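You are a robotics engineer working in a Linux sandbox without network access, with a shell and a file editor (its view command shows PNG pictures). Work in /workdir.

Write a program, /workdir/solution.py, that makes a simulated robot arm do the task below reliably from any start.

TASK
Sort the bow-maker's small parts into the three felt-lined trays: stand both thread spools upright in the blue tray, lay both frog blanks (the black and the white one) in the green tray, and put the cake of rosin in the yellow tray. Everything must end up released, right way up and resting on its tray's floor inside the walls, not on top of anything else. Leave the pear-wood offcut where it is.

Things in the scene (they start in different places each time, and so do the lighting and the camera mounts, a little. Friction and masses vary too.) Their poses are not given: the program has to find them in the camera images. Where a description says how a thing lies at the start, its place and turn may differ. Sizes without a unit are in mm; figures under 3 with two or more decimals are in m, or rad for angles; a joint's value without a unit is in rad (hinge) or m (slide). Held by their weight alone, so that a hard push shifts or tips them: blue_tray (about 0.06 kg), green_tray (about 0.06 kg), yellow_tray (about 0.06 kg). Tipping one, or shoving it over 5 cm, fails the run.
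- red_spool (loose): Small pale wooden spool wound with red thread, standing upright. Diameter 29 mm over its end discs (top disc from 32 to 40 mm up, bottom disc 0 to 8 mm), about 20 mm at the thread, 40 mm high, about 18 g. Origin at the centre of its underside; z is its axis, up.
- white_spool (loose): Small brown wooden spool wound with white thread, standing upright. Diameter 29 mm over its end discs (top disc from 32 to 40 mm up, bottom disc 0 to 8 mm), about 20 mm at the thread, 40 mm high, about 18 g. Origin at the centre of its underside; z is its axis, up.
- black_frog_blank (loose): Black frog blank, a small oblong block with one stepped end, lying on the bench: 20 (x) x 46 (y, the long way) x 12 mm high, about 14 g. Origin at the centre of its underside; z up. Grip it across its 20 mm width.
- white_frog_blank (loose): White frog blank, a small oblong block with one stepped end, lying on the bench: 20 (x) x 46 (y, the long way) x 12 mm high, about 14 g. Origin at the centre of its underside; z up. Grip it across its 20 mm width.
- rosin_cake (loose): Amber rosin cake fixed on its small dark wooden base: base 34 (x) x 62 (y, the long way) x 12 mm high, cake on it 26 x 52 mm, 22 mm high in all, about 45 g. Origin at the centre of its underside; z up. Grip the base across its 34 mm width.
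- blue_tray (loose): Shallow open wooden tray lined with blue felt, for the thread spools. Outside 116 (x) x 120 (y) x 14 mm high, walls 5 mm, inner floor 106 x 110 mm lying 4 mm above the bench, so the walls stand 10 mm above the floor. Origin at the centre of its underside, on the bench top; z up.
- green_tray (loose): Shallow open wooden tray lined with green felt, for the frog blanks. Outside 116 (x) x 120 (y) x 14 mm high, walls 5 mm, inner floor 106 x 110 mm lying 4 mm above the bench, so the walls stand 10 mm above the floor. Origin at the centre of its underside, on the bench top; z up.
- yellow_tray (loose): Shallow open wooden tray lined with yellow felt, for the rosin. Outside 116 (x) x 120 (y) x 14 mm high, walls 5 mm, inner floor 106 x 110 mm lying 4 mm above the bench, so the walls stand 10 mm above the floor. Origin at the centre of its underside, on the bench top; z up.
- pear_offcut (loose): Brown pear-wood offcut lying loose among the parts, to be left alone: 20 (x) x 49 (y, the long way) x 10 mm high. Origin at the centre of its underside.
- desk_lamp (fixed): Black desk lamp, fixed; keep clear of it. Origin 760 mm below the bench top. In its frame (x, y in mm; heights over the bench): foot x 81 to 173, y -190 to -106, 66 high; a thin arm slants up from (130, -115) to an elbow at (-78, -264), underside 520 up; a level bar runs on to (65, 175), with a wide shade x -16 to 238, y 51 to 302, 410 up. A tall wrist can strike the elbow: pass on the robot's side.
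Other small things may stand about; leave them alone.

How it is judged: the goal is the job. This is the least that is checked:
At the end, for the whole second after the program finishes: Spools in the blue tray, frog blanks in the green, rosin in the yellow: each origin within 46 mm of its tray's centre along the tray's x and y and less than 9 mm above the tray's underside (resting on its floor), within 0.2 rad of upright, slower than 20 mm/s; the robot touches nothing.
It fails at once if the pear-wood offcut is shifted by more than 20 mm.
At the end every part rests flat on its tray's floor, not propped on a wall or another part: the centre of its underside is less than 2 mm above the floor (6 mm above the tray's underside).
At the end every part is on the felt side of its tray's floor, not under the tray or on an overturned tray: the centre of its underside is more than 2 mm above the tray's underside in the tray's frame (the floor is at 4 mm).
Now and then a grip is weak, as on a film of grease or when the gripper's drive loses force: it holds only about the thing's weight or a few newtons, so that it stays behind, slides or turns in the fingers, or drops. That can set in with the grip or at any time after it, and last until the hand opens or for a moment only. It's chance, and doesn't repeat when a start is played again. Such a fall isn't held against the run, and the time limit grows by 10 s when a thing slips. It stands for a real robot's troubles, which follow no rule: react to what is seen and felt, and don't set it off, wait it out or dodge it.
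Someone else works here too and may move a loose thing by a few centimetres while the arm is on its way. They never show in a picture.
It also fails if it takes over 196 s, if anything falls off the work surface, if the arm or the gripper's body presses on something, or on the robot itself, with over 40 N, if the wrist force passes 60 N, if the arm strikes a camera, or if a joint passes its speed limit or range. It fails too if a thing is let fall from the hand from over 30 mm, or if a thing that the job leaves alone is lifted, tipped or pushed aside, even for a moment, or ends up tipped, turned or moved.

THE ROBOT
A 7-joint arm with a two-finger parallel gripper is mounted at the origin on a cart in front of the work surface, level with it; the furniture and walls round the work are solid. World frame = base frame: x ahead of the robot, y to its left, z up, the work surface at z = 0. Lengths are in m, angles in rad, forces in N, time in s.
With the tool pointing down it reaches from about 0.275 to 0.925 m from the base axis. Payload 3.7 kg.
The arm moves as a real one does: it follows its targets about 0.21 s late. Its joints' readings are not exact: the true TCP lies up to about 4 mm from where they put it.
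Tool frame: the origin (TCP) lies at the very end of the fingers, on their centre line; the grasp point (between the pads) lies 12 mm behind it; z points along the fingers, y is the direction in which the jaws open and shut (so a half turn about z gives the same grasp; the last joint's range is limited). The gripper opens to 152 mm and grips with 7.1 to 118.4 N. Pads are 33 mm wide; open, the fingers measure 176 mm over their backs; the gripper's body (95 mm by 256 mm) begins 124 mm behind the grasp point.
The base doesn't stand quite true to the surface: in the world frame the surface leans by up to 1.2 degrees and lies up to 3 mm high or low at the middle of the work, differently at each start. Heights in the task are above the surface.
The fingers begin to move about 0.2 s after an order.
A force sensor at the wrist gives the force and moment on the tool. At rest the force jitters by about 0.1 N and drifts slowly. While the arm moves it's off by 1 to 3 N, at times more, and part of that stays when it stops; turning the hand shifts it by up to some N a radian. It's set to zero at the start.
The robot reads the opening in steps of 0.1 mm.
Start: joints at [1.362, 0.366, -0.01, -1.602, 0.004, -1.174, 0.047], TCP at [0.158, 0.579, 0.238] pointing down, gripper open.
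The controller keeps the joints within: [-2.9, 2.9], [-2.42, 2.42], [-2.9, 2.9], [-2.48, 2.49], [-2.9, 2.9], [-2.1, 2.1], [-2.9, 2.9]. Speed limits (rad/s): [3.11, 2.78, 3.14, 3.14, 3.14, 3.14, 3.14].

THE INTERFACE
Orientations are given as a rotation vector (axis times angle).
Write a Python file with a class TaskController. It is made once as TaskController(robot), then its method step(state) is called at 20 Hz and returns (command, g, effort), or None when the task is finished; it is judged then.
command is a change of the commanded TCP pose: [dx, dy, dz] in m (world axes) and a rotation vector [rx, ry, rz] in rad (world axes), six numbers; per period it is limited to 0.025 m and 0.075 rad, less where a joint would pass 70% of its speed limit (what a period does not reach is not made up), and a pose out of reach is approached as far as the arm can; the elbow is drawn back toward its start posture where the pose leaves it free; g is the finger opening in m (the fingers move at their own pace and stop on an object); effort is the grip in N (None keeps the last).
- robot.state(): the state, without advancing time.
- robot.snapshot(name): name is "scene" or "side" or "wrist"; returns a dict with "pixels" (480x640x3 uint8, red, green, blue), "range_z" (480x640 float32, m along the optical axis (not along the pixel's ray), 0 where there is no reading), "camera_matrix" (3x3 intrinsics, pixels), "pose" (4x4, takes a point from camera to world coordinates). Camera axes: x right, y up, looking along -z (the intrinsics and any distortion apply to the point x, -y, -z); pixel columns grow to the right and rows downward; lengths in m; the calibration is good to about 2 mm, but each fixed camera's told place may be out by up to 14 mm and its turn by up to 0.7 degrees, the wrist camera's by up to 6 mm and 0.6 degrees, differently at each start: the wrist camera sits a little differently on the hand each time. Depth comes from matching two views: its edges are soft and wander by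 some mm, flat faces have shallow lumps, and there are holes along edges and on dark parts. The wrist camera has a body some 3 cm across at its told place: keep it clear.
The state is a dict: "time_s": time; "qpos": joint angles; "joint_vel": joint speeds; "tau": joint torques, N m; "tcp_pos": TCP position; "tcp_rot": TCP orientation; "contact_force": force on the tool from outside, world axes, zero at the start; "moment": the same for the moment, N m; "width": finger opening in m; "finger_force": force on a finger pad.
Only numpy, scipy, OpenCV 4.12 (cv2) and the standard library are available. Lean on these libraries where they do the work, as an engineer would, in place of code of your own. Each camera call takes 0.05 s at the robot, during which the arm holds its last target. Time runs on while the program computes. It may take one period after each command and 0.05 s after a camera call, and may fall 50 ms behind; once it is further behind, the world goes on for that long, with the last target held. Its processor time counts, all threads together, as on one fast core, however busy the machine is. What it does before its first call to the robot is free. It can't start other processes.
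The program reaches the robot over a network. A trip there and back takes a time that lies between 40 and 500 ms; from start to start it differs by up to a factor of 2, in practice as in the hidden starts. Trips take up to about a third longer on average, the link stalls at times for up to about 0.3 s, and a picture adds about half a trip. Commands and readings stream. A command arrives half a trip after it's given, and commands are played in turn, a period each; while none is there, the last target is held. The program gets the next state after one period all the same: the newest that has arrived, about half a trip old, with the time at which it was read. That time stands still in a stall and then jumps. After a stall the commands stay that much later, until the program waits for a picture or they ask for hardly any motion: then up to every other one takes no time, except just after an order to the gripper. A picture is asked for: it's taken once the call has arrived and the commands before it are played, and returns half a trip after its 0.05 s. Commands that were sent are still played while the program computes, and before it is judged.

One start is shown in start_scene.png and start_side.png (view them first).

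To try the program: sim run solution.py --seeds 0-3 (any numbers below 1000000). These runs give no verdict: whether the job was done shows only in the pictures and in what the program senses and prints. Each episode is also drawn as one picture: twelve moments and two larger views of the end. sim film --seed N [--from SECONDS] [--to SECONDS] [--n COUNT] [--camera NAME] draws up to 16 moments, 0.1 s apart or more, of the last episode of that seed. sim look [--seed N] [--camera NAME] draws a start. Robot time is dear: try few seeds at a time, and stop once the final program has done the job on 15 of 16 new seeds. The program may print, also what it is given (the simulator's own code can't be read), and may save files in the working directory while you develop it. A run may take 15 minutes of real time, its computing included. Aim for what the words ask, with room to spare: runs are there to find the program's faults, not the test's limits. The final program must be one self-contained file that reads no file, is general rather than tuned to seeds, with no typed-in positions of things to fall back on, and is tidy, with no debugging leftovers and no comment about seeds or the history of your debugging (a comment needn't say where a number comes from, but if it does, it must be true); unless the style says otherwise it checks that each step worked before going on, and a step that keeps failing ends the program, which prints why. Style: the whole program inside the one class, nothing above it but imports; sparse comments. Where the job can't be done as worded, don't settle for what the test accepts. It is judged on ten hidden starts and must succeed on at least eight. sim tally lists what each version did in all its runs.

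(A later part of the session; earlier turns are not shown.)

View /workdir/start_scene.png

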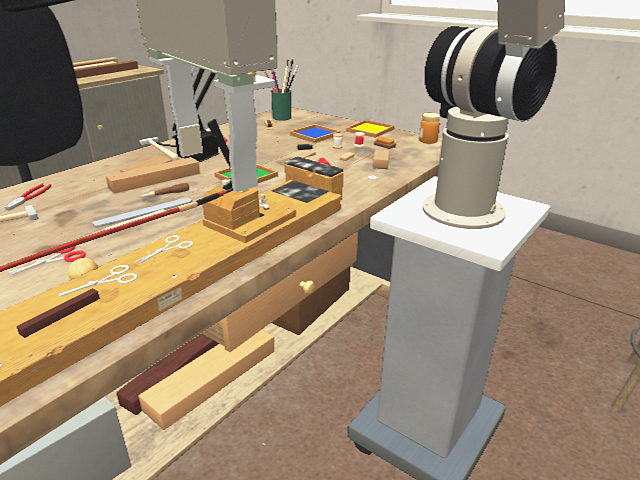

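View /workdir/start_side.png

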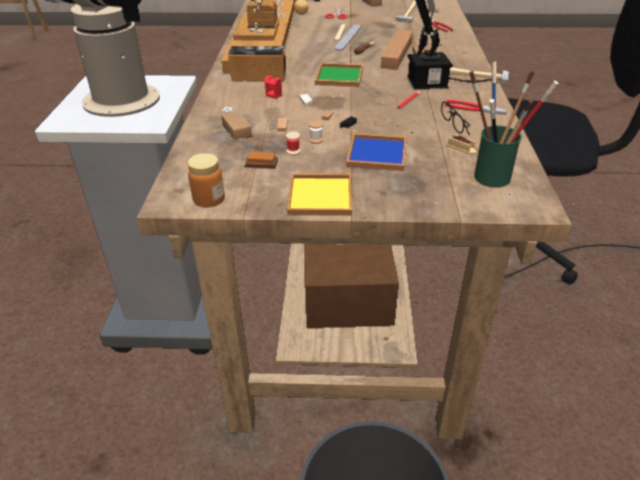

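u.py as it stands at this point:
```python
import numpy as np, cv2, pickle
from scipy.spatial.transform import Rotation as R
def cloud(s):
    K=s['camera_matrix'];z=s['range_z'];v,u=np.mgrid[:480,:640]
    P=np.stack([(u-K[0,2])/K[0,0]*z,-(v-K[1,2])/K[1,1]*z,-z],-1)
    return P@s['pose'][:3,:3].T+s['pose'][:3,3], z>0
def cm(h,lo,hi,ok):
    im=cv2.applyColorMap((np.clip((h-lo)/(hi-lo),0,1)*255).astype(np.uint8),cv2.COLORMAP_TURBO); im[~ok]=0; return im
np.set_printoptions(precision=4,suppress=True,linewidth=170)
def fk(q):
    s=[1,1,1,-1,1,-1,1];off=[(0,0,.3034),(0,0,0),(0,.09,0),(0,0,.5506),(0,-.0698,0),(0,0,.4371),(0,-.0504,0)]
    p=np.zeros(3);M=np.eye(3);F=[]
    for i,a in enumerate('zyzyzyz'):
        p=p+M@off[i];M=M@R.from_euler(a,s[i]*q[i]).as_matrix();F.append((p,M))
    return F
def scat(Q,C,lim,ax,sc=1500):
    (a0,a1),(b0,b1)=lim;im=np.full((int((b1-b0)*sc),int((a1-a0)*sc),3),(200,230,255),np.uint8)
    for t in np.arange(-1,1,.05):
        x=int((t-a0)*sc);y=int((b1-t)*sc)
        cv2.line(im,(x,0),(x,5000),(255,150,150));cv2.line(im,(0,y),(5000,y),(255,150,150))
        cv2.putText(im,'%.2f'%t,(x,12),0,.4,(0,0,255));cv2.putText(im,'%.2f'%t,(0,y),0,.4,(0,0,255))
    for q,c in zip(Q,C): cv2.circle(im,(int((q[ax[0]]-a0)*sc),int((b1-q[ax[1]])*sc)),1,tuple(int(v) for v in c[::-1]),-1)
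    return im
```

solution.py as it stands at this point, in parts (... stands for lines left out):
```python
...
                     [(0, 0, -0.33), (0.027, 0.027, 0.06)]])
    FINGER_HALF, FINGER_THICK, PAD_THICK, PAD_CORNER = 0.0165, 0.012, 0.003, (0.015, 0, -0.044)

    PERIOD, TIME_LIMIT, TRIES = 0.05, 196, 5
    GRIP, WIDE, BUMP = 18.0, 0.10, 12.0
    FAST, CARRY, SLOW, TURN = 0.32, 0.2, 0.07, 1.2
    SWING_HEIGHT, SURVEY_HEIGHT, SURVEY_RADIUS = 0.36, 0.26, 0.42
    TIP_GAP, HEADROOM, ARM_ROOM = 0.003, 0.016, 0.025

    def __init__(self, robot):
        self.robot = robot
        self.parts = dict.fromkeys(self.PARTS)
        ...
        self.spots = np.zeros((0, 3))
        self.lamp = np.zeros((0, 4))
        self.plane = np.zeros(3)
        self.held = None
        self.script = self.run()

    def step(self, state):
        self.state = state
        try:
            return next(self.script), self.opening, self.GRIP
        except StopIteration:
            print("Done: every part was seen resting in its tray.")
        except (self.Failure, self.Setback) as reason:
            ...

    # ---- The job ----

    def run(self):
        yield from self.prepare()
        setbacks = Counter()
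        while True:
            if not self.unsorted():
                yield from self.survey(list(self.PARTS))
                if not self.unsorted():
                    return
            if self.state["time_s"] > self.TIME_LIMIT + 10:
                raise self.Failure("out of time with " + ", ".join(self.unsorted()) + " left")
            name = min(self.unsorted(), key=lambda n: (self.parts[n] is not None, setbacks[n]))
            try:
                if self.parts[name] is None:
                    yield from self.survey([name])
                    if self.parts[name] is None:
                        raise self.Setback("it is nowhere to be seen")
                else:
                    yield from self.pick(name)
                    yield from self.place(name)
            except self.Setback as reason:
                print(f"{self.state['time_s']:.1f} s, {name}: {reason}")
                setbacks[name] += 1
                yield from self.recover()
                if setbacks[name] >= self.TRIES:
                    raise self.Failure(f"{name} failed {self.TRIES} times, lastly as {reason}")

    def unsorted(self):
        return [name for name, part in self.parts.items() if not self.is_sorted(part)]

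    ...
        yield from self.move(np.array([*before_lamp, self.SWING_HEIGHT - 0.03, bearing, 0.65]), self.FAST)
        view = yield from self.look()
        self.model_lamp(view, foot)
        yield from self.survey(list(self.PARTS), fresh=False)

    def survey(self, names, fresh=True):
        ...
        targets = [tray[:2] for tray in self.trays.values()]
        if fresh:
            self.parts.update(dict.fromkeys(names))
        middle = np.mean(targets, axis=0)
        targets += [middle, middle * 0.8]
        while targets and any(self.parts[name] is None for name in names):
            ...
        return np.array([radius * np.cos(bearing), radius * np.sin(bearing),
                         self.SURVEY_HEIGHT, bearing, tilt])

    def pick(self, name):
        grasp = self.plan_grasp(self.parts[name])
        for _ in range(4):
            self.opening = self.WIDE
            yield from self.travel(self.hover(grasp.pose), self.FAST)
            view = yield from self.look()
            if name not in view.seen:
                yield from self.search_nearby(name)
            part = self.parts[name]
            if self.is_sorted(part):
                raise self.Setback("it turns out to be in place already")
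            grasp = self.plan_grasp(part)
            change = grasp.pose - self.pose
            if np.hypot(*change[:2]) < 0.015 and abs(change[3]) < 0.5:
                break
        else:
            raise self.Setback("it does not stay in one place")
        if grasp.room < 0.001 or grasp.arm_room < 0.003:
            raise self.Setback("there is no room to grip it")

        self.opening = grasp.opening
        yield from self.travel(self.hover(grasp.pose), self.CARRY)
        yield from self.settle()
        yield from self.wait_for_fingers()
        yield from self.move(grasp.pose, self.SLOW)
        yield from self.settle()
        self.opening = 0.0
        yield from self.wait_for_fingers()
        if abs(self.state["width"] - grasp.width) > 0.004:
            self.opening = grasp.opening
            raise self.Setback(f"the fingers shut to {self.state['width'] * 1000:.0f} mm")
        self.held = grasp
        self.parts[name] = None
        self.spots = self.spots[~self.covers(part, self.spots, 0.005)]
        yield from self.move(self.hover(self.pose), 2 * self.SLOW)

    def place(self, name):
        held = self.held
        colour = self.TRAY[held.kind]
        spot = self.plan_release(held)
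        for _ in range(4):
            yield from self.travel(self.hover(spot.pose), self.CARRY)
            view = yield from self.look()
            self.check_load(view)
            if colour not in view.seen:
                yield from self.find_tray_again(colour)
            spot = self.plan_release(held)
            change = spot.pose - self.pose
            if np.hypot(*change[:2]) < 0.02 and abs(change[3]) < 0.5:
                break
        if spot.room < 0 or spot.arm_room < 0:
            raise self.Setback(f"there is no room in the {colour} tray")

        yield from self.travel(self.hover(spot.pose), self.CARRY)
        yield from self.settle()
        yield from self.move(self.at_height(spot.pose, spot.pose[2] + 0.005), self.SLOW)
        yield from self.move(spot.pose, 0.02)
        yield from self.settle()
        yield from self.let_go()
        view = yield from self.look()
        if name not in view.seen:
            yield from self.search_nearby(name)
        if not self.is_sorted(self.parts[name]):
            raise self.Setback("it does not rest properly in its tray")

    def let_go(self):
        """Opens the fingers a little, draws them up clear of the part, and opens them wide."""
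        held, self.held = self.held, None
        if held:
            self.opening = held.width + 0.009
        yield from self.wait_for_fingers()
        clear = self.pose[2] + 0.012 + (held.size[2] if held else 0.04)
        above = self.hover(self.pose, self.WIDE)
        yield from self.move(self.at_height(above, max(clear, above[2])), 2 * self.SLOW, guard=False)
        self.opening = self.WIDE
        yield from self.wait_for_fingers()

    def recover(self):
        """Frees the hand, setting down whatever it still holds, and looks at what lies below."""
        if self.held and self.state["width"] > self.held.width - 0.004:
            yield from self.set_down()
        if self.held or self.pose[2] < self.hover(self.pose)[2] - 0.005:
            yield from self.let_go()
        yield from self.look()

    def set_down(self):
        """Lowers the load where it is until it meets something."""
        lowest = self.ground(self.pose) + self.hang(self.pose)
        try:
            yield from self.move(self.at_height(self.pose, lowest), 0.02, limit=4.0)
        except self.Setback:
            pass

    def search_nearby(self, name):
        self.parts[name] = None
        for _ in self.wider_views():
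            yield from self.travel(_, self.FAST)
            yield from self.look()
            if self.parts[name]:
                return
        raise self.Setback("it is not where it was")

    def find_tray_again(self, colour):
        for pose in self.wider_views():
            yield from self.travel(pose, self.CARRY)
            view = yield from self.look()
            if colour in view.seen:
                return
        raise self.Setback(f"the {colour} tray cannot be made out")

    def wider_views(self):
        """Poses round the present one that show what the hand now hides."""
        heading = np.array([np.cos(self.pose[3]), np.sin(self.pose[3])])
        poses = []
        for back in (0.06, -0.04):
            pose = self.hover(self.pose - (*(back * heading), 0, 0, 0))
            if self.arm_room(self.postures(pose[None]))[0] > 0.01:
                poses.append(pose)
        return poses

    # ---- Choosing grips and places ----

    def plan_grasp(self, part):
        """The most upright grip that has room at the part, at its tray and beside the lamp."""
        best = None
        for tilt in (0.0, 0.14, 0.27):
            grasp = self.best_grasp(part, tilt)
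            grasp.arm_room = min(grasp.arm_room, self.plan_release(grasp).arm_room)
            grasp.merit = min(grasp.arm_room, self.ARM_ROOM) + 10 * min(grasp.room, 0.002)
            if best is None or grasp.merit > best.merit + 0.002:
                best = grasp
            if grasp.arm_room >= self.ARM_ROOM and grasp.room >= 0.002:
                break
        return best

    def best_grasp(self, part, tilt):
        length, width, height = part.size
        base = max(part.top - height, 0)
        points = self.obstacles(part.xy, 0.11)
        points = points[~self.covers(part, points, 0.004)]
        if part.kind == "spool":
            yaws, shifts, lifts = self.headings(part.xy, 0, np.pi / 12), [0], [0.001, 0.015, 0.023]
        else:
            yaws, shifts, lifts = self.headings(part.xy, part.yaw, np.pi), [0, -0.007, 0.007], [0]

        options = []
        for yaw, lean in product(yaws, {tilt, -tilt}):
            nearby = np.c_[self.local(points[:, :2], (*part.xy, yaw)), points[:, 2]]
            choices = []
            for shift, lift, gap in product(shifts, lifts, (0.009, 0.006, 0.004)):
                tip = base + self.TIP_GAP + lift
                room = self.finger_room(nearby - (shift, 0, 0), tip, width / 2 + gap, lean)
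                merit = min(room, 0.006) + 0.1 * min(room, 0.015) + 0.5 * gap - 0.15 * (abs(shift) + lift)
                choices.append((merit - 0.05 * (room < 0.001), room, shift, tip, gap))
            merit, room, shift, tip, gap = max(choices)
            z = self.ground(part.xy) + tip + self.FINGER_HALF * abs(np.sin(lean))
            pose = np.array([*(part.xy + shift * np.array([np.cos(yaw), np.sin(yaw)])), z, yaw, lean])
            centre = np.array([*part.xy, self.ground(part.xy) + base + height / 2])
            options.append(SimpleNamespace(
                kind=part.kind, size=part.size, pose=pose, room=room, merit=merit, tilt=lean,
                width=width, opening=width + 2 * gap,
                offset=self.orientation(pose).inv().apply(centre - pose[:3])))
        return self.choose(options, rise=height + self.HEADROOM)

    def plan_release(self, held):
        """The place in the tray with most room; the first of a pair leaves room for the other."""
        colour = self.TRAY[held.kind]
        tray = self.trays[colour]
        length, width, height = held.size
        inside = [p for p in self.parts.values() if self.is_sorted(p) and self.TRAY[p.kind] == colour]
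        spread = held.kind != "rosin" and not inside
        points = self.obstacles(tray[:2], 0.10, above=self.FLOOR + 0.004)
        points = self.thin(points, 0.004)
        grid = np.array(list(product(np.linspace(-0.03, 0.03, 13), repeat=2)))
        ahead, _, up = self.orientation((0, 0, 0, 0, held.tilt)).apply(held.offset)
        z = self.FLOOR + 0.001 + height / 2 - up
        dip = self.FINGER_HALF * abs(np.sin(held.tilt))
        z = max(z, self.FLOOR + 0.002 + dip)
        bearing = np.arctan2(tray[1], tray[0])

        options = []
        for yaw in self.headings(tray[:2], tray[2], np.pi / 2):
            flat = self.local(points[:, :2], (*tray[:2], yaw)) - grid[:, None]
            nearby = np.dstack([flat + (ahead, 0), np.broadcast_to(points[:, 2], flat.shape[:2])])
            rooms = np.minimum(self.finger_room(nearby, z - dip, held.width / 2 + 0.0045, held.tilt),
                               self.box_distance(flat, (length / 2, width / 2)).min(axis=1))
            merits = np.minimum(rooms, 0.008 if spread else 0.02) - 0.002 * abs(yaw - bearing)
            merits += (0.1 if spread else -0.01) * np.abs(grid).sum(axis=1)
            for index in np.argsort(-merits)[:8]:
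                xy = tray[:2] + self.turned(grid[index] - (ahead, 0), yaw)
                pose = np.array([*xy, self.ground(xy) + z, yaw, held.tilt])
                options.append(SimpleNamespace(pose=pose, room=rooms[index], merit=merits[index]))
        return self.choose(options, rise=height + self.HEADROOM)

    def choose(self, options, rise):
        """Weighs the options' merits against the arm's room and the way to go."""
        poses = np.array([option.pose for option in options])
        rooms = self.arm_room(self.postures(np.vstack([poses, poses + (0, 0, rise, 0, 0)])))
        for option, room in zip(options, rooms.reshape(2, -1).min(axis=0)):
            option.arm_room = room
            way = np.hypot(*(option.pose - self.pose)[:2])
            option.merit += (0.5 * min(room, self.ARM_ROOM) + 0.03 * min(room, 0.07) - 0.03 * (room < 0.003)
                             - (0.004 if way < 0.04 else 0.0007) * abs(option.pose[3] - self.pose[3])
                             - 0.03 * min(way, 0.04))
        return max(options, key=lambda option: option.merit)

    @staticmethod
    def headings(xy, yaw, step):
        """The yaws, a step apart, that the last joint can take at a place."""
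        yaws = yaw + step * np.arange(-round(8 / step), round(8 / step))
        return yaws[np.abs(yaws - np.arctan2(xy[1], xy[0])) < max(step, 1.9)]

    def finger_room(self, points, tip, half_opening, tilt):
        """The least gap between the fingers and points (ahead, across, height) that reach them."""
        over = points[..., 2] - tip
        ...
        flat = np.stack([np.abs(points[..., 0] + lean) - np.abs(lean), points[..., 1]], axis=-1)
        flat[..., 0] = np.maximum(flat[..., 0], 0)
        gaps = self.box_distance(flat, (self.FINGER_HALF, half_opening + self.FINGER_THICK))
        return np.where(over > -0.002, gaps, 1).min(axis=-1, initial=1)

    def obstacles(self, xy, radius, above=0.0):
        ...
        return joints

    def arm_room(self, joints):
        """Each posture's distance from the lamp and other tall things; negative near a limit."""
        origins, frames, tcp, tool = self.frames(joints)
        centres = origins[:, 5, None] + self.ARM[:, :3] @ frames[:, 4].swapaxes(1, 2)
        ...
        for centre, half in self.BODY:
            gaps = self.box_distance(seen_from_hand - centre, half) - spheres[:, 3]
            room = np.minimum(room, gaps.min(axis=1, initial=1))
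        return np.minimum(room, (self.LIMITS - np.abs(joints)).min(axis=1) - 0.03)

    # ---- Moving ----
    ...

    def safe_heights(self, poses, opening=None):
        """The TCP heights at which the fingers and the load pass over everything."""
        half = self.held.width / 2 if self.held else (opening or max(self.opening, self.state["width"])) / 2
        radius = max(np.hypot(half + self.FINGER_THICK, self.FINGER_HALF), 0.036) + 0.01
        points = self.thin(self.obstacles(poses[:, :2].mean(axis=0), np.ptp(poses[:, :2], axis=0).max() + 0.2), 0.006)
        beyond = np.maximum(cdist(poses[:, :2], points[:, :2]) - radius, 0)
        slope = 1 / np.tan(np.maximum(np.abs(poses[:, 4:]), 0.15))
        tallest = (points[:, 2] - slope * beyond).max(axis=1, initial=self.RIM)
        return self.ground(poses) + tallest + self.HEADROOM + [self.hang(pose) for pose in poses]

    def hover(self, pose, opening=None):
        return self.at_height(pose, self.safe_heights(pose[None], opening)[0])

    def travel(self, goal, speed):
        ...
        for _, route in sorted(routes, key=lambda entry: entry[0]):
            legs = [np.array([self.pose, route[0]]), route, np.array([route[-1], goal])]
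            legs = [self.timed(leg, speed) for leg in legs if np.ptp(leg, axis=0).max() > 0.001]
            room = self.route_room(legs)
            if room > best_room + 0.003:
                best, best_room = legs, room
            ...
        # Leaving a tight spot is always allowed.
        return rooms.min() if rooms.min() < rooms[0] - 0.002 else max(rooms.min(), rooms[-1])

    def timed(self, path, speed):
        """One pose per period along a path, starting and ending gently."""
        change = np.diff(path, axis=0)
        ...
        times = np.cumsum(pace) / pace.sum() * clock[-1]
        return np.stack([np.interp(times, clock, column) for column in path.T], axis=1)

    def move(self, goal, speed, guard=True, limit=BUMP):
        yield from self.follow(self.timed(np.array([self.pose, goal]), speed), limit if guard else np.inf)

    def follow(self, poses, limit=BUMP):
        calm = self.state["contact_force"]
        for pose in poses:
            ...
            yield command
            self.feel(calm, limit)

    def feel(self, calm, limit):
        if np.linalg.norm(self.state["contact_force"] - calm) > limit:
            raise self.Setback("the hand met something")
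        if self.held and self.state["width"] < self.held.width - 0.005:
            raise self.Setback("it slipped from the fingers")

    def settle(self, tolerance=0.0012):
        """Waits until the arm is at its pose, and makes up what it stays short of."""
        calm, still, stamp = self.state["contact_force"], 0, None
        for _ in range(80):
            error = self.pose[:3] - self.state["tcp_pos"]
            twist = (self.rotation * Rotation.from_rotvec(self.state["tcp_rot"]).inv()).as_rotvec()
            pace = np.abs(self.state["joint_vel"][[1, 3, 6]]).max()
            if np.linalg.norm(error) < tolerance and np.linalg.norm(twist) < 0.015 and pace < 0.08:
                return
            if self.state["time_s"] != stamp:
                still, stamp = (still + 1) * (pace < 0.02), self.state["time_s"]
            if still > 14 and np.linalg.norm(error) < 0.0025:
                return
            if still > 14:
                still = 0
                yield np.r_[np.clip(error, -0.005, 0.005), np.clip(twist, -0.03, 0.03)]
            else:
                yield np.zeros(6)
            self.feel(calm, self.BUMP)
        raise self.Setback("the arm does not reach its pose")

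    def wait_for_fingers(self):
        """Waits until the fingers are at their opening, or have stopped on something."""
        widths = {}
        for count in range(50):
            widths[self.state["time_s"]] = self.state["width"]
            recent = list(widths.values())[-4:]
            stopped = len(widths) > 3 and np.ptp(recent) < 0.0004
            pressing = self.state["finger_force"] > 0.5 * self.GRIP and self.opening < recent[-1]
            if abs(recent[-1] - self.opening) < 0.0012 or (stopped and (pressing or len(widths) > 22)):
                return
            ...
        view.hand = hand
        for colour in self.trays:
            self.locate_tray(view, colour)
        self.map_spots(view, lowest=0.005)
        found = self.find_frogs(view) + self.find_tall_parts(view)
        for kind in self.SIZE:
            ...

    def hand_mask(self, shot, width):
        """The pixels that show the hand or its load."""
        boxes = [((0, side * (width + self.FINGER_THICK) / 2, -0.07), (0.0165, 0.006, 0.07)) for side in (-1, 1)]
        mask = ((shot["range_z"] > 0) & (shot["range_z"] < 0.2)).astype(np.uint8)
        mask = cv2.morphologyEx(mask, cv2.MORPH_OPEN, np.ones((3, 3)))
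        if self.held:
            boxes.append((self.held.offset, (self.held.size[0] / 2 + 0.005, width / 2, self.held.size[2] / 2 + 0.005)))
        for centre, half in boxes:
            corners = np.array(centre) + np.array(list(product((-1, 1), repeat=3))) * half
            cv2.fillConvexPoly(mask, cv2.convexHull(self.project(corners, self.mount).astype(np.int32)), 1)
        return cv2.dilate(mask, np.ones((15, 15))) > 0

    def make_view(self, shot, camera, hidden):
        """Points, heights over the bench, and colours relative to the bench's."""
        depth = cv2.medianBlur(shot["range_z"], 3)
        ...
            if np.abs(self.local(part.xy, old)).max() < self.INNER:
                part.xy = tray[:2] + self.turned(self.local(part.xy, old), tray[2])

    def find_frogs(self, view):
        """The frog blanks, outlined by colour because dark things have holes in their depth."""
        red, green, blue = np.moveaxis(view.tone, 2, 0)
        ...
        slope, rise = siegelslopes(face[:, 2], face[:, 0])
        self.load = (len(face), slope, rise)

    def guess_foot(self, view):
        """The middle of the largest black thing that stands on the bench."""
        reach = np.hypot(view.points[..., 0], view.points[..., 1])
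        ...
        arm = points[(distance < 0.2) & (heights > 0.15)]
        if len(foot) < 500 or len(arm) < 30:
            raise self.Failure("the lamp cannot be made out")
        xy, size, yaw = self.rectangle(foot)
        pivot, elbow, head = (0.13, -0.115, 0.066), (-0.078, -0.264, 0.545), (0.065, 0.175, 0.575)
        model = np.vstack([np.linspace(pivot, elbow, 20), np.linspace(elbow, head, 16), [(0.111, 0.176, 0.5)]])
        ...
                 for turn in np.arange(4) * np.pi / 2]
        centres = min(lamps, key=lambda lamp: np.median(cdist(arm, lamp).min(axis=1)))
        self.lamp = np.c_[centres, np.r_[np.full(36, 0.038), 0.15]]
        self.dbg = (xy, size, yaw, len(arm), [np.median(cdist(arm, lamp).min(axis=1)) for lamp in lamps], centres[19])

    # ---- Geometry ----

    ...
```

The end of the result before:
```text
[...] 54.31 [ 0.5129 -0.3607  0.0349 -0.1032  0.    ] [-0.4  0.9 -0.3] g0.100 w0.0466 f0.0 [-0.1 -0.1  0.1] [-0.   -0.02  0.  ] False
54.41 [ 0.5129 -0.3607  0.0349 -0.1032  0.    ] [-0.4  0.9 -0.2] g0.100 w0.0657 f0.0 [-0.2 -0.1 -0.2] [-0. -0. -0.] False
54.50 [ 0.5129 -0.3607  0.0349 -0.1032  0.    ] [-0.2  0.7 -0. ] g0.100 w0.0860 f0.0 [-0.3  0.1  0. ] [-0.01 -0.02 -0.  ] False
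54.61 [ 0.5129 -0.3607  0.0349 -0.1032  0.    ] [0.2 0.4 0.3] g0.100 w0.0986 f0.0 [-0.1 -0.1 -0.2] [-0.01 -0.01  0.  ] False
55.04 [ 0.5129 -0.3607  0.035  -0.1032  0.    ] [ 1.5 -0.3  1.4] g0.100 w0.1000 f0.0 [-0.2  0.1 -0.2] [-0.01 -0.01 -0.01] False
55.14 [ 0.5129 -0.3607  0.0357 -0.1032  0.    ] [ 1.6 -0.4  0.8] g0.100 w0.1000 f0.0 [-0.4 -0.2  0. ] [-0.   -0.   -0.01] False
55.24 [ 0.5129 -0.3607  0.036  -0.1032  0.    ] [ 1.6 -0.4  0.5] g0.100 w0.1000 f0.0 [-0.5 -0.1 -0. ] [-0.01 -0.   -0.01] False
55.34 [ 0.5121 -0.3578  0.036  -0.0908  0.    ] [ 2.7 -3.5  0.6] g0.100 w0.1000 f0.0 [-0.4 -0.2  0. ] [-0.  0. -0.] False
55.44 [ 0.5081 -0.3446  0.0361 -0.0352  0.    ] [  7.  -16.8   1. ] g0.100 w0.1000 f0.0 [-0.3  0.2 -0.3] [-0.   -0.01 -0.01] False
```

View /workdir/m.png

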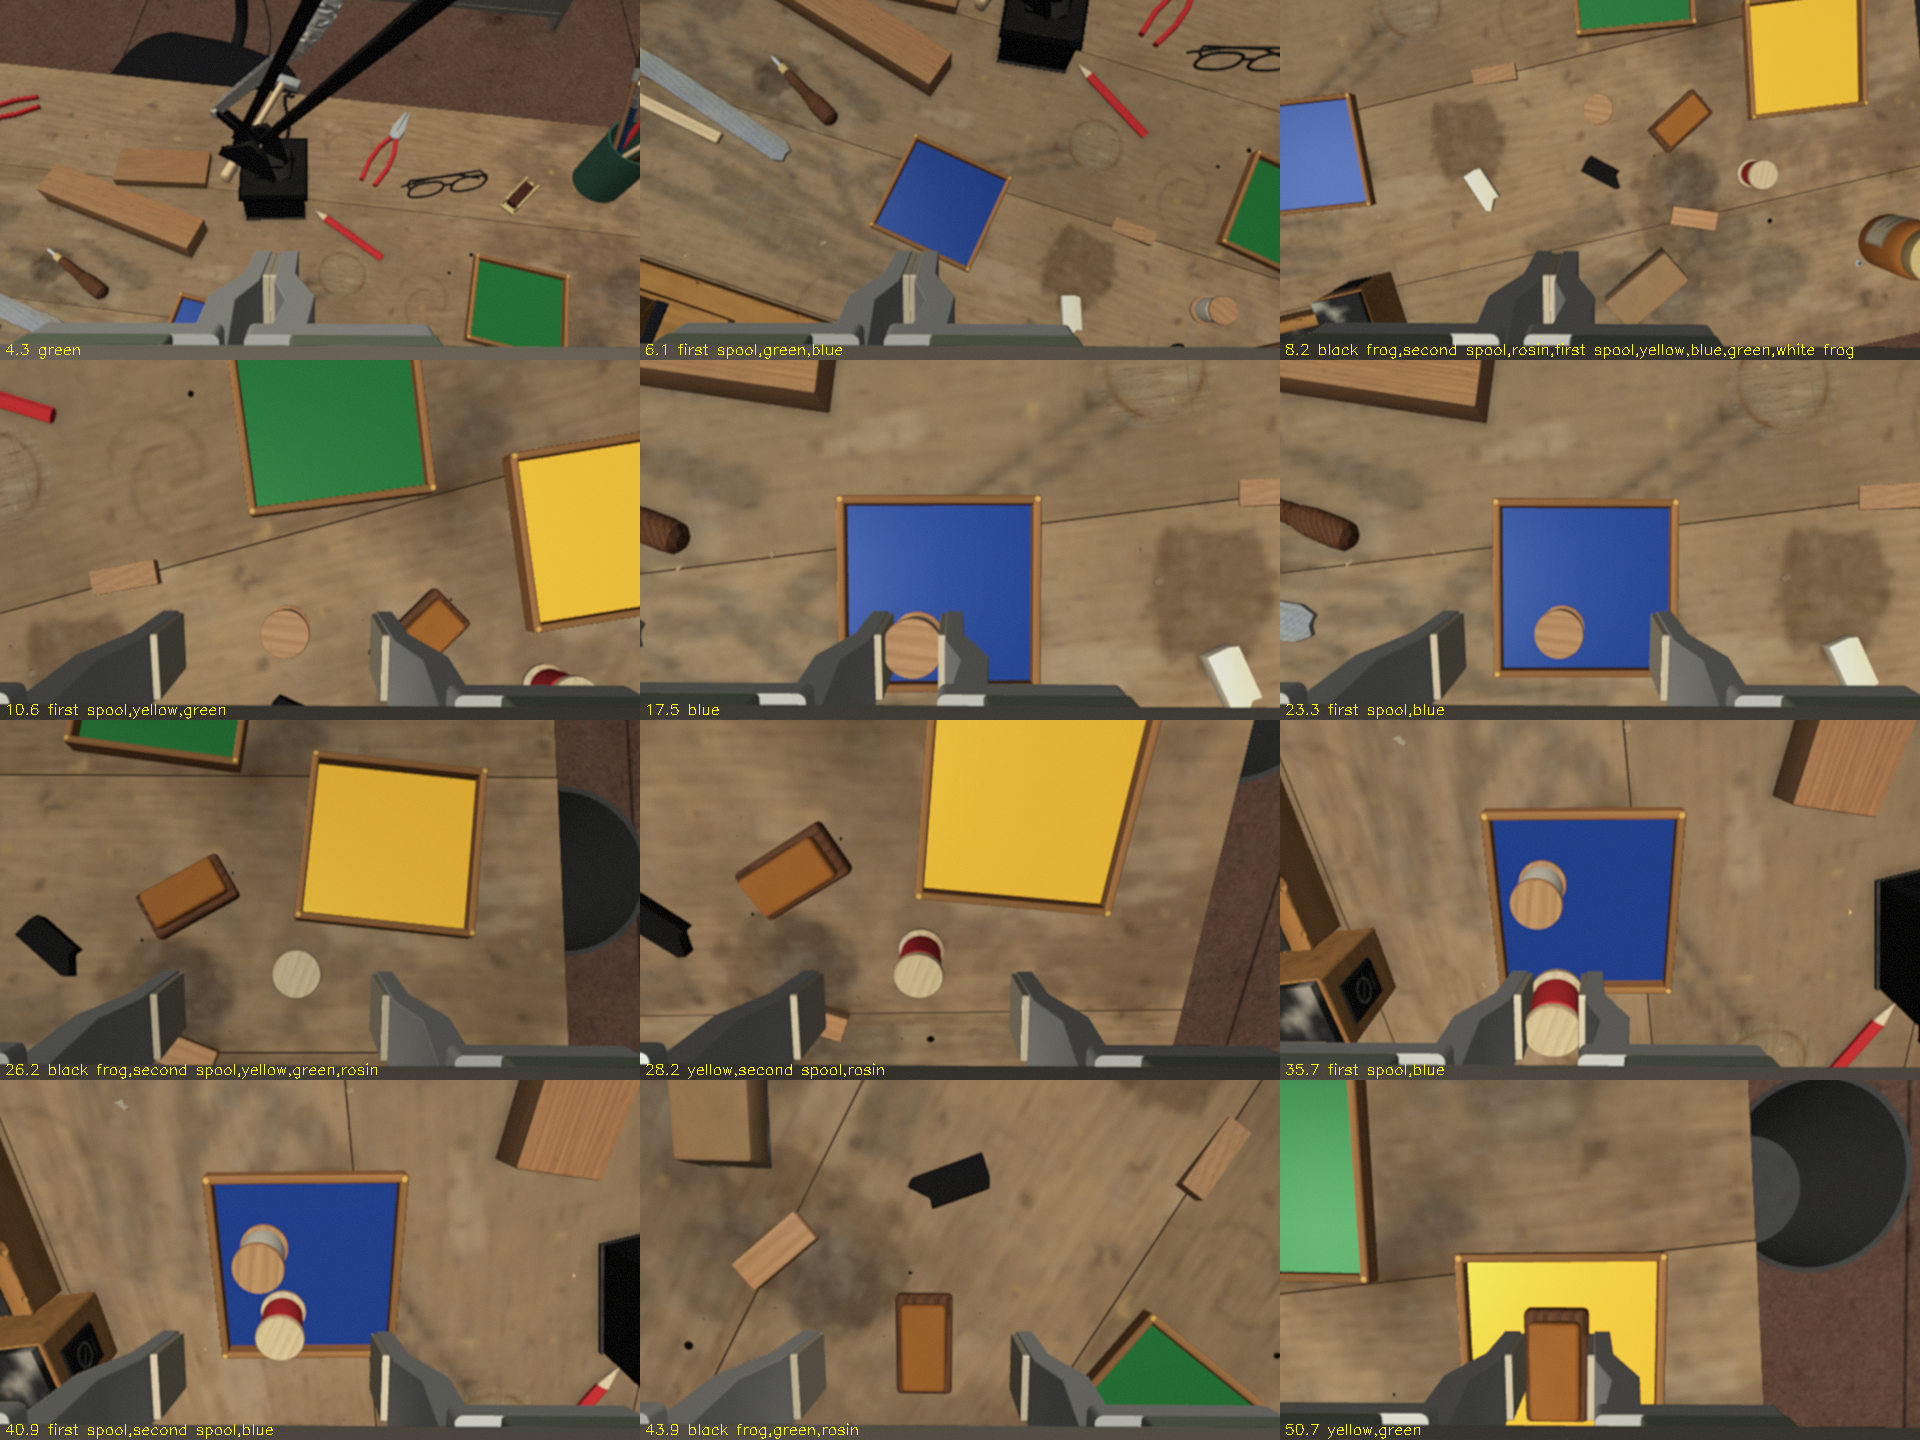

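```bash
cd /workdir; cat > ed.py <<'E'
s=open('solution.py').read()
def rep(a,b):
    global s
    assert s.count(a)==1,(s.count(a),a)
    s=s.replace(a,b)
def span(a,b,new):
    global s
    i=s.index(a);j=s.index(b,i);s=s[:i]+new+s[j:]
def save(): open('solution.py','w').write(s)
E
cat > e1.py <<'E'
exec(open('ed.py').read())
span('    PERIOD, TIME','    def __init__','''    PERIOD, TIME_LIMIT, TRIES = 0.05, 196, 5
    FIRM, GENTLE, BUMP = 18.0, 8.0, 12.0
    FAST, CARRY, SLOW, CREEP, TURN = 0.32, 0.18, 0.07, 0.025, 1.2
    SWING_HEIGHT, SURVEY_HEIGHT, SURVEY_RADIUS = 0.36, 0.26, 0.42
    WIDE, TIP_GAP, HEADROOM, ARM_ROOM = 0.10, 0.004, 0.016, 0.025

''')
rep('''        self.held = None
        self.script''','''        self.held = None
        self.effort = self.GENTLE
        # For each kind of part that has fallen: a place that its underside is taken to face.
        self.fell_from = {}
        self.script''')
rep('self.opening, self.GRIP\n','self.opening, self.effort\n')
span('    def run(self)','    def unsorted','''    def run(self):
        yield from self.prepare()
        setbacks, troubled, checked, name = Counter(), False, False, None
        while self.unsorted() or not checked:
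            if self.state["time_s"] > self.TIME_LIMIT + 10 * sum(setbacks.values()):
                raise self.Failure("out of time with " + ", ".join(self.unsorted()) + " left")
            try:
                if troubled:
                    yield from self.recover()
                    troubled = False
                elif self.held:
                    checked = False
                    yield from self.place(name)
                elif not self.unsorted():
                    checked = True
                    yield from self.final_check()
                else:
                    name = min(self.unsorted(), key=lambda n: (self.parts[n] is not None, setbacks[n]))
                    yield from self.pick(name)
            except self.Setback as reason:
                print(f"{self.state['time_s']:.1f} s, {name}: {reason}")
                setbacks[name] += 1
                troubled = True
                if setbacks[name] >= self.TRIES:
                    raise self.Failure(f"{name} failed {self.TRIES} times; the last time {reason}")

''')
span('''        yield from self.survey(list(self.PARTS), fresh=False)''','''        middle = np.mean''','''        yield from self.survey(list(self.PARTS))

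    def final_check(self):
        """Looks at everything again; a part not confirmed from above is due for a close look."""
        if self.state["time_s"] > self.TIME_LIMIT - 15:
            return
        placed, self.parts = self.parts, dict.fromkeys(self.PARTS)
        yield from self.survey(list(self.PARTS))
        known = [part for part in self.parts.values() if part]
        for name, part in placed.items():
            part.top = 0
            if any(np.hypot(*(part.xy - other.xy)) < 0.015 for other in known):
                continue
            slots = [n for n in self.PARTS if self.PARTS[n] == part.kind and self.parts[n] is None]
            if slots:
                self.parts[slots[0]] = part

    def survey(self, names):
        """Looks over the work from above until the named parts have been seen."""
        targets = [tray[:2] for tray in self.trays.values()]
''')
span('    def pick(self','    def find_tray_again','''    def pick(self, name):
        if self.parts[name] is None:
            yield from self.survey([name])
            if self.parts[name] is None:
                raise self.Setback("it is nowhere to be seen")
            return
        grasp = self.plan_grasp(self.parts[name])
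        for _ in range(4):
            viewpoint = grasp.pose.copy()
            if grasp.turn:
                viewpoint[4] = np.clip(viewpoint[4], -0.14, 0.14)
            self.opening = self.WIDE
            yield from self.travel(self.hover(viewpoint), self.FAST)
            part = yield from self.look_for(name)
            if self.is_sorted(part):
                return
            grasp = self.plan_grasp(part)
            change = grasp.pose - self.pose
            if np.hypot(*change[:2]) < 0.015 and abs(change[3]) < 0.5:
                break
        if grasp.room < 0.001 or grasp.arm_room < 0.003:
            raise self.Setback("there is no room to grip it")

        self.opening, self.effort = grasp.opening, self.GENTLE
        yield from self.wait_for_fingers()
        yield from self.travel(self.hover(grasp.pose), self.CARRY)
        yield from self.settle(0.002)
        yield from self.lower(grasp.pose)
        # Easing up while the fingers shut keeps the arm from creeping down onto the part.
        self.opening = 0.0
        yield from self.rise(0.001, self.CREEP)
        yield from self.wait_for_fingers()
        grasp.shut = self.state["width"]
        if not -0.007 < grasp.shut - grasp.size[1] < 0.004:
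            self.opening = grasp.opening
            raise self.Setback(f"the fingers shut to {grasp.shut * 1000:.0f} mm")
        self.held, self.parts[name] = grasp, None
        self.spots = self.spots[~self.covers(part, self.spots, 0.006)]
        yield from self.rise(0.010, self.CREEP)
        self.effort = self.FIRM
        yield from self.rise(self.hover(self.pose)[2] - self.pose[2], self.SLOW)
        yield from self.settle(0.006)
        if self.state["finger_force"] < 0.35 * self.FIRM:
            yield from self.lower(grasp.pose + (0, 0, 0.001, 0, 0))
            yield from self.let_go()
            self.parts[name] = part
            raise self.Setback("the grip was weak")

    def place(self, name):
        held = self.held
        colour = self.TRAY[held.kind]
        spot = self.plan_release(held)
        for _ in range(4):
            yield from self.travel(self.hover(spot.pose), self.CARRY)
            view = yield from self.look()
            self.check_load(view)
            if colour not in view.seen:
                yield from self.find_tray_again(colour)
            spot = self.plan_release(held)
            change = spot.pose - self.pose
            if np.hypot(*change[:2]) < 0.02 and abs(change[3]) < 0.5 and abs(change[4]) < 0.1:
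                break
        if spot.room < 0 or spot.arm_room < 0:
            raise self.Setback(f"there is no room at the {colour} tray")

        yield from self.travel(self.hover(spot.pose), self.CARRY)
        yield from self.settle(0.002)
        self.effort = self.GENTLE
        yield from self.lower(spot.pose)
        if held.turn:
            self.fell_from[held.kind] = self.pose[:2] - self.turned(np.array([held.turn, 0]), self.pose[3])
        yield from self.let_go()
        self.opening = self.WIDE
        yield from self.travel(self.hover(self.pose * (1, 1, 1, 1, not held.turn)), self.CARRY)
        if not self.is_sorted((yield from self.look_for(name))):
            raise self.Setback("it does not rest properly in its tray")

    def lower(self, pose):
        """Goes straight down, slowly at the end; a touch just short of the pose counts as there."""
        yield from self.move(self.at_height(pose, pose[2] + 0.008), self.SLOW, limit=6.0)
        yield from self.move(pose, self.CREEP, limit=6.0)
        calm = self.state["contact_force"]
        try:
            yield from self.settle(0.0015, limit=5.0)
        except self.Setback:
            touching = np.linalg.norm(self.state["contact_force"] - calm) > 5.0
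            if not touching or self.state["tcp_pos"][2] > pose[2] + 0.003:
                raise

    def rise(self, height, speed):
        yield from self.move(self.pose + (0, 0, max(height, 0), 0, 0), speed, limit=3 * self.BUMP)

    def let_go(self):
        """Opens the fingers a little and draws them up clear of whatever was between them."""
        height = 0.040
        if self.held:
            height, self.opening = self.held.size[2], self.held.size[1] + 0.009
        self.held = None
        yield from self.rise(0.002, self.CREEP)
        yield from self.wait_for_fingers()
        clear = self.ground(self.pose) + self.FLOOR + height + 0.012 + self.hang(self.pose)
        if self.pose[2] < clear - 0.012:
            yield from self.rise(0.010, self.CREEP)
        yield from self.rise(clear - self.pose[2], self.SLOW)
        yield from self.settle(0.006)

    def recover(self):
        """Backs away upward, keeping the load if it is still there."""
        if self.held and not self.load_lost():
            self.effort = self.FIRM
            yield from self.rise(self.hover(self.pose)[2] - self.pose[2], self.SLOW)
            return
        yield from self.let_go()
        yield from self.look()

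    def look_for(self, name):
        """Sees the part afresh, from here or from close by."""
        yield from self.wait_for_fingers()
        view = yield from self.look()
        if name not in view.seen:
            self.parts[name] = None
            for pose in self.wider_views():
                yield from self.travel(pose, self.FAST)
                yield from self.look()
                if self.parts[name]:
                    break
            else:
                raise self.Setback("it is not where it was")
        return self.parts[name]

''')
span('    def plan_grasp','    def choose(','''    def plan_grasp(self, part):
        """The most upright grip that has room at the part, at its tray and beside the lamp."""
        if part.lie == "upright":
            ways = [(part, tilt) for tilt in (0.0, 0.14, 0.27)]
            if part.kind != "spool":
                length, width, height = part.size
                ways.append((SimpleNamespace(**{**vars(part), "yaw": part.yaw + np.pi / 2,
                                                "size": (width, length, height)}), 0.0))
        else:
            ways = [(part, tilt) for tilt in (np.pi / 4, 0.6, 0.95)]
        best = None
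        for target, tilt in ways:
            grasp = self.best_grasp(target, tilt)
            grasp.arm_room = min(grasp.arm_room, self.plan_release(grasp).arm_room)
            grasp.merit = (min(grasp.arm_room, self.ARM_ROOM) + 10 * min(grasp.room, 0.003)
                           - 0.02 * (target is not part))
            if best is None or grasp.merit > best.merit + 0.002:
                best = grasp
            if best.arm_room >= self.ARM_ROOM and best.room >= 0.003:
                break
        return best

    def best_grasp(self, part, tilt):
        """The best grip at one tilt. A fallen part is gripped so that a quarter turn rights it."""
        length, width, height = part.size
        base = part.top - height if part.top - height > 0.0025 else 0
        points = self.obstacles(part.xy, 0.11)
        points = points[~self.covers(part, points, 0.004)]
        shifts = [0] if part.kind == "spool" or part.lie != "upright" else [0, -0.007, 0.007, -0.013, 0.013]
        lifts = [lift for lift in (0, 0.003, 0.007, 0.014, 0.023) if lift < height - 0.008]
        step = np.pi / 12 if part.kind == "spool" and part.lie == "upright" else np.pi

        options = []
        for yaw, lean in product(self.headings(part.xy, part.yaw, step), {tilt, -tilt}):
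            heading, turn = self.turned(np.array([1, 0]), yaw), 0
            if part.lie != "upright":
                turn = -np.sign(lean) * np.pi / 2
                shifts, lifts = [np.sign(lean) * (0.007 if height < 0.015 else -0.004 * (length > 0.03))], [0]
                facing = heading @ (part.xy - self.fell_from.get(part.kind, 0))
                if part.lie == "side" and facing * turn < 0:
                    continue
            nearby = np.c_[self.local(points[:, :2], (*part.xy, yaw)), points[:, 2]]
            choices = []
            for shift, lift, gap in product(shifts, lifts, (0.009, 0.006, 0.004)):
                tip = base + self.TIP_GAP + lift
                room = self.finger_room(nearby - (shift, 0, 0), tip, width / 2 + gap, lean)
                merit = (min(room, 0.008) + 0.2 * min(room, 0.015) + 0.6 * gap - 0.05 * (room < 0.001)
                         - 0.3 * abs(shift) - 0.012 * lift / height)
                choices.append((merit, room, shift, tip, gap))
            merit, room, shift, tip, gap = max(choices)
            z = self.ground(part.xy) + tip + self.FINGER_HALF * abs(np.sin(lean))
            pose = np.array([*(part.xy + shift * heading), z, yaw, lean])
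            centre = np.array([*part.xy, self.ground(part.xy) + base + height / 2])
            options.append(SimpleNamespace(
                kind=part.kind, size=part.size[::-1] if turn else part.size, pose=pose, room=room,
                merit=merit, turn=turn, tilt=lean + turn, opening=width + 2 * gap,
                offset=self.orientation(pose).inv().apply(centre - pose[:3])))
        return self.choose(options, height)

    def plan_release(self, held):
        """The place in the tray with most room; the first of a pair leaves room for the other."""
        colour = self.TRAY[held.kind]
        tray = self.trays[colour]
        length, width, height = held.size
        inside = [p for p in self.parts.values() if self.is_sorted(p) and self.TRAY[p.kind] == colour]
        spread = held.kind != "rosin" and not inside
        points = self.thin(self.obstacles(tray[:2], 0.10, above=self.FLOOR + 0.004), 0.004)
        if not self.held:
            for part in filter(None, self.parts.values()):
                points = points[self.is_sorted(part) | ~self.covers(part, points, 0.004)]
        grid = np.array(list(product(np.linspace(-0.03, 0.03, 13), repeat=2)))
        ahead, _, up = self.orientation((0, 0, 0, 0, held.tilt)).apply(held.offset)
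        dip = self.FINGER_HALF * abs(np.sin(held.tilt))
        z = self.FLOOR + max(0.0015 + height / 2 - up, self.TIP_GAP + dip)
        bearing = np.arctan2(tray[1], tray[0])

        options = []
        for yaw in self.headings(tray[:2], tray[2], np.pi / 2, 2.6 if held.turn else 1.9):
            flat = self.local(points[:, :2], (*tray[:2], yaw)) - grid[:, None]
            nearby = np.dstack([flat + (ahead, 0), np.broadcast_to(points[:, 2], flat.shape[:2])])
            rooms = np.minimum(self.finger_room(nearby, z - dip, width / 2 + 0.0045, held.tilt),
                               self.box_distance(flat, (length / 2, width / 2)).min(axis=1))
            merits = np.minimum(rooms, 0.008 if spread else 0.02) - 0.002 * abs(yaw - bearing)
            merits += (0.1 if spread else -0.01) * np.abs(grid).sum(axis=1) - 0.05 * (rooms < 0.001)
            for index in np.argsort(-merits)[:8]:
                xy = tray[:2] + self.turned(grid[index] - (ahead, 0), yaw)
                pose = np.array([*xy, self.ground(xy) + z, yaw, held.tilt])
                options.append(SimpleNamespace(pose=pose, room=rooms[index], merit=merits[index]))
        return self.choose(options, height + self.FLOOR)

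''')
span('    def choose(','        for option, room','''    def choose(self, options, height):
        """Weighs the options' merits against the arm's room, below and above, and the way to go."""
        poses = np.array([option.pose for option in options])
        above = poses.copy()
        above[:, 2] = np.maximum(self.safe_heights(poses, self.WIDE), self.ground(poses) + height + self.HEADROOM)
        rooms = self.arm_room(self.postures(np.vstack([poses, above])))
''')
rep('def headings(xy, yaw, step):','def headings(xy, yaw, step, sweep=1.9):')
rep('< max(step, 1.9)]','< (2.7 if step == np.pi else sweep)]')
rep('over > -0.002','over > -0.003')
rep('''        return np.minimum(room, (self.LIMITS - np.abs(joints)).min(axis=1) - 0.03)''','''        room = np.minimum(room, np.hypot(*origins[:, 5, :2].T) - 0.2)
        return np.minimum(room, (self.LIMITS - np.abs(joints)).min(axis=1) - 0.03)''')
rep("distance from the lamp and other tall things; negative near a limit","distance from the lamp, other tall things, the base and the joints' limits")
span('        half = self.held.width / 2 if','        radius = max(np.hy','''        half = (opening or (self.held.size[1] if self.held else max(self.opening, self.state["width"]))) / 2
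''')
rep('''        return self.ground(poses) + tallest + self.HEADROOM + [self.hang(pose) for pose in poses]
''','''        if self.held:
            # High enough not to drag the load along if it slides down onto the bench.
            tallest = np.maximum(tallest, self.held.size[2] - 0.012)
        return self.ground(poses) + tallest + self.HEADROOM + [self.hang(pose) for pose in poses]
''')
rep('''    def hover(self, pose, opening=None):
        return self.at_height(pose, self.safe_heights(pose[None], opening)[0])''','''    def hover(self, pose):
        return self.at_height(pose, self.safe_heights(pose[None])[0])''')
span('''            room = self.route_room(legs)''','    def timed(','''            room, rate = self.rehearse(legs)
            if room > best_room + 0.003:
                best, best_room, stretch = legs, room, max(1, rate / 1.4)
            if room > 0.7 * self.ARM_ROOM:
                break
        if best_room < -0.005:
            raise self.Setback("no way leads past the lamp")
        for leg in best:
            steps = np.linspace(0, len(leg) - 1, round(len(leg) * stretch))
            yield from self.follow(np.stack([np.interp(steps, range(len(leg)), column) for column in leg.T], axis=1))

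    def rehearse(self, legs):
        """The arm's least room and highest joint speed along the legs of a route."""
        visited = [self.state["qpos"]]
        for pose in (pose for leg in legs for pose in leg[::-3][::-1]):
            visited.append(self.track(visited[-1][None], pose[None], 3)[0])
        rooms = self.arm_room(np.array(visited))
        rate = np.abs(np.diff(visited, axis=0)).max(initial=0) / (3 * self.PERIOD)
        # Staying in or leaving a tight spot is allowed.
        return rooms.min() if rooms.min() < rooms[0] - 0.002 else max(rooms[-1], 0), rate

''')
span('    def move(self','    def follow','''    def move(self, goal, speed, limit=BUMP):
        yield from self.follow(self.timed(np.array([self.pose, goal]), speed), limit)

''')
span('    def feel(self','    def wait_for_fingers','''    def feel(self, calm, limit):
        if np.linalg.norm(self.state["contact_force"] - calm) > limit:
            raise self.Setback("the hand met something")
        if self.load_lost():
            self.fell_from[self.held.kind] = self.state["tcp_pos"][:2]
            raise self.Setback("it slipped from the fingers")

    def load_lost(self):
        return bool(self.held) and self.state["width"] < self.held.shut - 0.008

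    def settle(self, tolerance, limit=BUMP):
        """Waits until the arm is at its pose, and makes up what it stays well short of."""
        calm, still, stamp = self.state["contact_force"], 0, None
        for _ in range(120):
            error = self.pose[:3] - self.state["tcp_pos"]
            twist = (self.rotation * Rotation.from_rotvec(self.state["tcp_rot"]).inv()).as_rotvec()
            pace = np.abs(self.state["joint_vel"][[1, 3, 6]]).max()
            if self.state["time_s"] != stamp:
                still, stamp = (still + 1) * (pace < 0.02), self.state["time_s"]
            close = np.linalg.norm(error) < (tolerance if still < 14 else max(tolerance, 0.003))
            if close and np.linalg.norm(twist) < 0.015 and pace < 0.08:
                return
            if still > 24:
                still = 0
                yield np.r_[np.clip(0.7 * error, -0.01, 0.01), np.clip(0.7 * twist, -0.03, 0.03)]
            else:
                yield np.zeros(6)
            self.feel(calm, limit)
        raise self.Setback("the arm does not reach its pose")

''')
rep('0.5 * self.GRIP','0.5 * self.effort')
rep('self.map_spots(view, lowest=0.005)','self.map_spots(view, lowest=0.0035)')
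span('        boxes = [((0, side','    def make_view','''        signs = np.array(list(product((-1, 1), repeat=3)))
        boxes = [(0, side * (width + self.FINGER_THICK) / 2, -0.07)
                 + signs * (self.FINGER_HALF, self.FINGER_THICK / 2, 0.07) for side in (-1, 1)]
        if self.held:
            load = signs * (np.array(self.held.size) / 2 + (0.006, 0, 0.006))
            boxes.append(self.held.offset + self.orientation((0, 0, 0, 0, self.held.tilt)).inv().apply(load))
        mask = ((shot["range_z"] > 0) & (shot["range_z"] < 0.2)).astype(np.uint8)
        mask = cv2.morphologyEx(mask, cv2.MORPH_OPEN, np.ones((3, 3)))
        for corners in boxes:
            cv2.fillConvexPoly(mask, cv2.convexHull(self.project(corners, self.mount).astype(np.int32)), 1)
        return cv2.dilate(mask, np.ones((15, 15))) > 0

''')
span('    def find_frogs','    def guess_foot','''    def make_part(self, kind, xy, yaw, top, lie):
        """A part's size is along its yaw, across it and upward; fallen, it is gripped by its ends."""
        length, width, height = size = self.SIZE[kind]
        if lie != "upright":
            size = (height, length, width) if lie == "side" else (width, length, height)
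            yaw += 0 if kind == "spool" else np.pi / 2
        return SimpleNamespace(kind=kind, xy=xy, yaw=yaw, top=top, lie=lie, size=size)

    def find_frogs(self, view):
        """The frog blanks, outlined by colour because dark things have holes in their depth."""
        red, _, blue = np.moveaxis(view.tone, 2, 0)
        masks = {"black frog": self.black(view), "white frog": (blue > 1.45) & (blue > 1.2 * red) & (red > 1.05)}
        found = []
        for kind, mask in masks.items():
            for blob in self.blobs(mask & ~view.hidden, 200):
                points, heights = view.points[blob][view.valid[blob]], view.height[blob][view.valid[blob]]
                if view.margin[blob].any() or len(heights) < 30:
                    continue
                top = np.percentile(heights, 65)
                _, (_, thickness), _ = self.rectangle(points[heights > 0.7 * top, :2]) if top > 0 else (0, (0, 0), 0)
                lie = "side" if top > 0.017 and thickness < 0.016 else "upright"
                # The black blank's outline takes in its sides.
                below = (0.010 if lie == "side" else 0.006) if kind == "black frog" else 0.001
                level = top - below + self.ground(points).mean()
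                rays = view.rays[blob]
                flat = view.camera[:2, 3] + rays[:, :2] * (level - view.camera[2, 3]) / rays[:, 2:]
                xy, (length, width), yaw = self.rectangle(flat)
                if not (0.036 < length < 0.056 and 0.009 < width < 0.03 and 0.008 < top < 0.04):
                    continue
                # The notch is in one corner, which changes sides when the blank is turned over.
                notch = self.local(flat, (*xy, yaw)).prod(axis=1).mean()
                if lie == "upright" and kind in self.fell_from and notch > 3e-6:
                    lie = "over"
                found.append(self.make_part(kind, xy, yaw, top, lie))
                found[-1].dbg = (length, width, thickness, notch * 1e6)
        return found

    def find_tall_parts(self, view):
        """The spools and the rosin, known by the size and colour of their upper faces."""
        found = []
        for blob in self.blobs(view.valid & (view.height > 0.0185), 200):
            heights, tones = view.height[blob], view.tone[blob]
            top = np.percentile(heights, 85)
            if view.margin[blob].any() or top > 0.06:
                continue
            face = heights > top - 0.007
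            flat = view.points[blob][face, :2]
            xy, (length, width), yaw = self.rectangle(flat)
            along = np.abs(self.local(flat, (*xy, yaw))[:, 0]) / length
            if along.min() > 0.15:
                continue
            middle, ends = (np.median(tones[face][where], axis=0) for where in (along < 0.2, along > 0.35))
            wooden = 0.7 < ends[0] / ends[1] < 1.35 and 0.7 < ends[1] / ends[2] < 1.35
            thread = middle[0] > 2 * middle[1] or middle[2] > 1.25 * middle[0]
            amber = middle[0] > 1.5 * middle[2] and middle[1] > 0.55
            if wooden and thread and top < 0.042 and 0.032 < length < 0.046 and width < 0.03:
                kind, lie = "spool", "side"
            elif wooden and 0.036 < top and 0.021 < width and length < 0.035:
                kind, lie = "spool", "upright"
                xy = np.array(cv2.minEnclosingCircle(flat.astype(np.float32) * 1000)[0]) / 1000
            elif amber and top < 0.038 and 0.04 < length < 0.058 and 0.02 < width < 0.031:
                kind, lie = "rosin", "upright"
            elif "rosin" in self.fell_from and 0.055 < length < 0.068 and width < 0.037 and middle[2] < 0.7:
                kind, lie = "rosin", "side" if width < 0.026 else "over"
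            else:
                continue
            found.append(self.make_part(kind, xy, yaw, top, lie))
            found[-1].dbg = (length, width, *middle, *ends)
        return found

    def check_load(self, view):
        """Measures how the part sits in the fingers, in case it has slid or turned."""
        held = self.held
        length, width, height = held.size
        upright = self.orientation((0, 0, 0, 0, held.tilt))
        points = upright.apply((view.points[view.sharp & view.hidden] - view.hand[:3, 3]) @ view.hand[:3, :3])
        top = upright.apply(held.offset) + (0, 0, height / 2)
        along, across, up = (points - top).T
        face = ((np.abs(along) < 0.3 * length) & (np.abs(across) < 0.2 * width)
                & (up < 0.015) & (up > -top[2] - 0.008))
        if face.sum() < 80:
            return
        along, up = along[face][::face.sum() // 80], up[face][::face.sum() // 80]
        slope, rise = siegelslopes(up, along)
        self.load = (face.sum(), slope, rise, np.median(np.abs(up - slope * along - rise)))
        if np.median(np.abs(up - slope * along - rise)) > 0.001 or np.ptp(along) < 0.3 * length:
            return
        pitch = np.arctan(slope) if abs(slope) > 0.08 else 0
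        centre = top + (0, 0, rise) + height / 2 * np.array([np.sin(pitch), 0, -np.cos(pitch)])
        held.offset = upright.inv().apply(centre)
        held.tilt = np.clip(held.tilt - pitch, -1, 1)

''')
rep("        self.dbg = (xy, size, yaw, len(arm), [np.median(cdist(arm, lamp).min(axis=1)) for lamp in lamps], centres[19])\n","")
rep("xy, size, yaw = self.rectangle(foot)","xy, _, yaw = self.rectangle(foot)")
save()
E
python3 e1.py; cat > t3.py <<'E'
from u import *
import sys,glob
from solution import TaskController as T
def load(d,s):
    import copy
    c=T(None);c.mount=d['mount'];c.told_mount=d['told'];c.lens=d['lens'];c.lamp=d['lamp'];c.parts,c.trays,c.held,c.plane=copy.deepcopy(s['before']);c.pose=s['pose'];c.home=d['log'][0][0]['qpos'];return c
if __name__=='__main__':
  rows={}
  for f in sys.argv[1:]:
    d=pickle.load(open(f,'rb'))
    for s in d['shots']:
        c=load(d,s);v=c.digest(s['shot'],s['width'])
        if set(v.seen)!=set(s['seen']): print(f,s['t'],set(v.seen)^set(s['seen']))
        for n in v.seen:
            if n in c.parts: p=c.parts[n];rows.setdefault((p.kind,p.lie),[]).append((p.top,*p.dbg))
  for k,r in rows.items(): print(k,len(r));print(np.percentile(r,[0,10,50,90,100],axis=0))
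E
python3 t3.py d/r_*; sed -i 's/^    def place(s,name):/    def place(s,name):/' harness.txt
```

```text
d/r_217408231.pkl 6.0833 {'black frog'}
d/r_217458566.pkl 4.4917 {'white frog'}
d/r_217458566.pkl 6.3833 {'black frog'}
('black frog', 'upright') 15
[[  0.0112   0.0412   0.0142   0.0169 -10.2847]
 [  0.0114   0.0425   0.0173   0.0171  -9.15  ]
 [  0.0116   0.0445   0.0189   0.0186  -6.7426]
 [  0.0155   0.0463   0.0215   0.0205  -5.2112]
 [  0.0229   0.0489   0.0223   0.0209  -2.45  ]]
('spool', 'upright') 27
[[0.04   0.0239 0.0213 1.1724 1.0902 1.0333 1.131  1.0492 1.0112]
 [0.0401 0.0248 0.0237 1.2358 1.1365 1.0469 1.2135 1.1206 1.0296]
 [0.0441 0.0267 0.025  1.3108 1.216  1.1707 1.2797 1.192  1.1463]
 [0.0443 0.0282 0.0261 1.4771 1.6165 1.701  1.4707 1.6071 1.677 ]
 [0.0445 0.0305 0.0265 1.4836 1.63   1.7722 1.4797 1.6147 1.7397]]
('rosin', 'upright') 28
[[0.0224 0.0508 0.0257 1.069  0.8099 0.5176 1.069  0.8017 0.5059]
 [0.0224 0.0511 0.026  1.0762 0.8157 0.5176 1.0694 0.8099 0.5176]
 [0.0225 0.0519 0.0266 1.0865 0.8264 0.5357 1.083  0.8189 0.5298]
 [0.0265 0.0541 0.0286 1.1435 0.8829 0.5513 1.1367 0.8761 0.5406]
 [0.0266 0.0555 0.0304 1.2137 0.9259 0.5823 1.2061 0.9259 0.5823]]
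('white frog', 'upright') 20
[[ 0.0095  0.0443  0.0178  0.0167 -8.6704]
 [ 0.0113  0.0445  0.0196  0.0192 -7.5278]
 [ 0.0115  0.045   0.02    0.0197 -6.2428]
 [ 0.0152  0.0455  0.0204  0.0205 -5.5254]
 [ 0.0155  0.0479  0.0205  0.0209 -1.6848]]
('black frog', 'side') 2
[[ 0.0257  0.0386  0.0099  0.0113  7.2683]
 [ 0.026   0.0393  0.0106  0.0115  8.4815]
 [ 0.0272  0.0422  0.0136  0.0121 13.3343]
 [ 0.0283  0.0451  0.0165  0.0127 18.187 ]
 [ 0.0286  0.0459  0.0172  0.0129 19.4002]]
```

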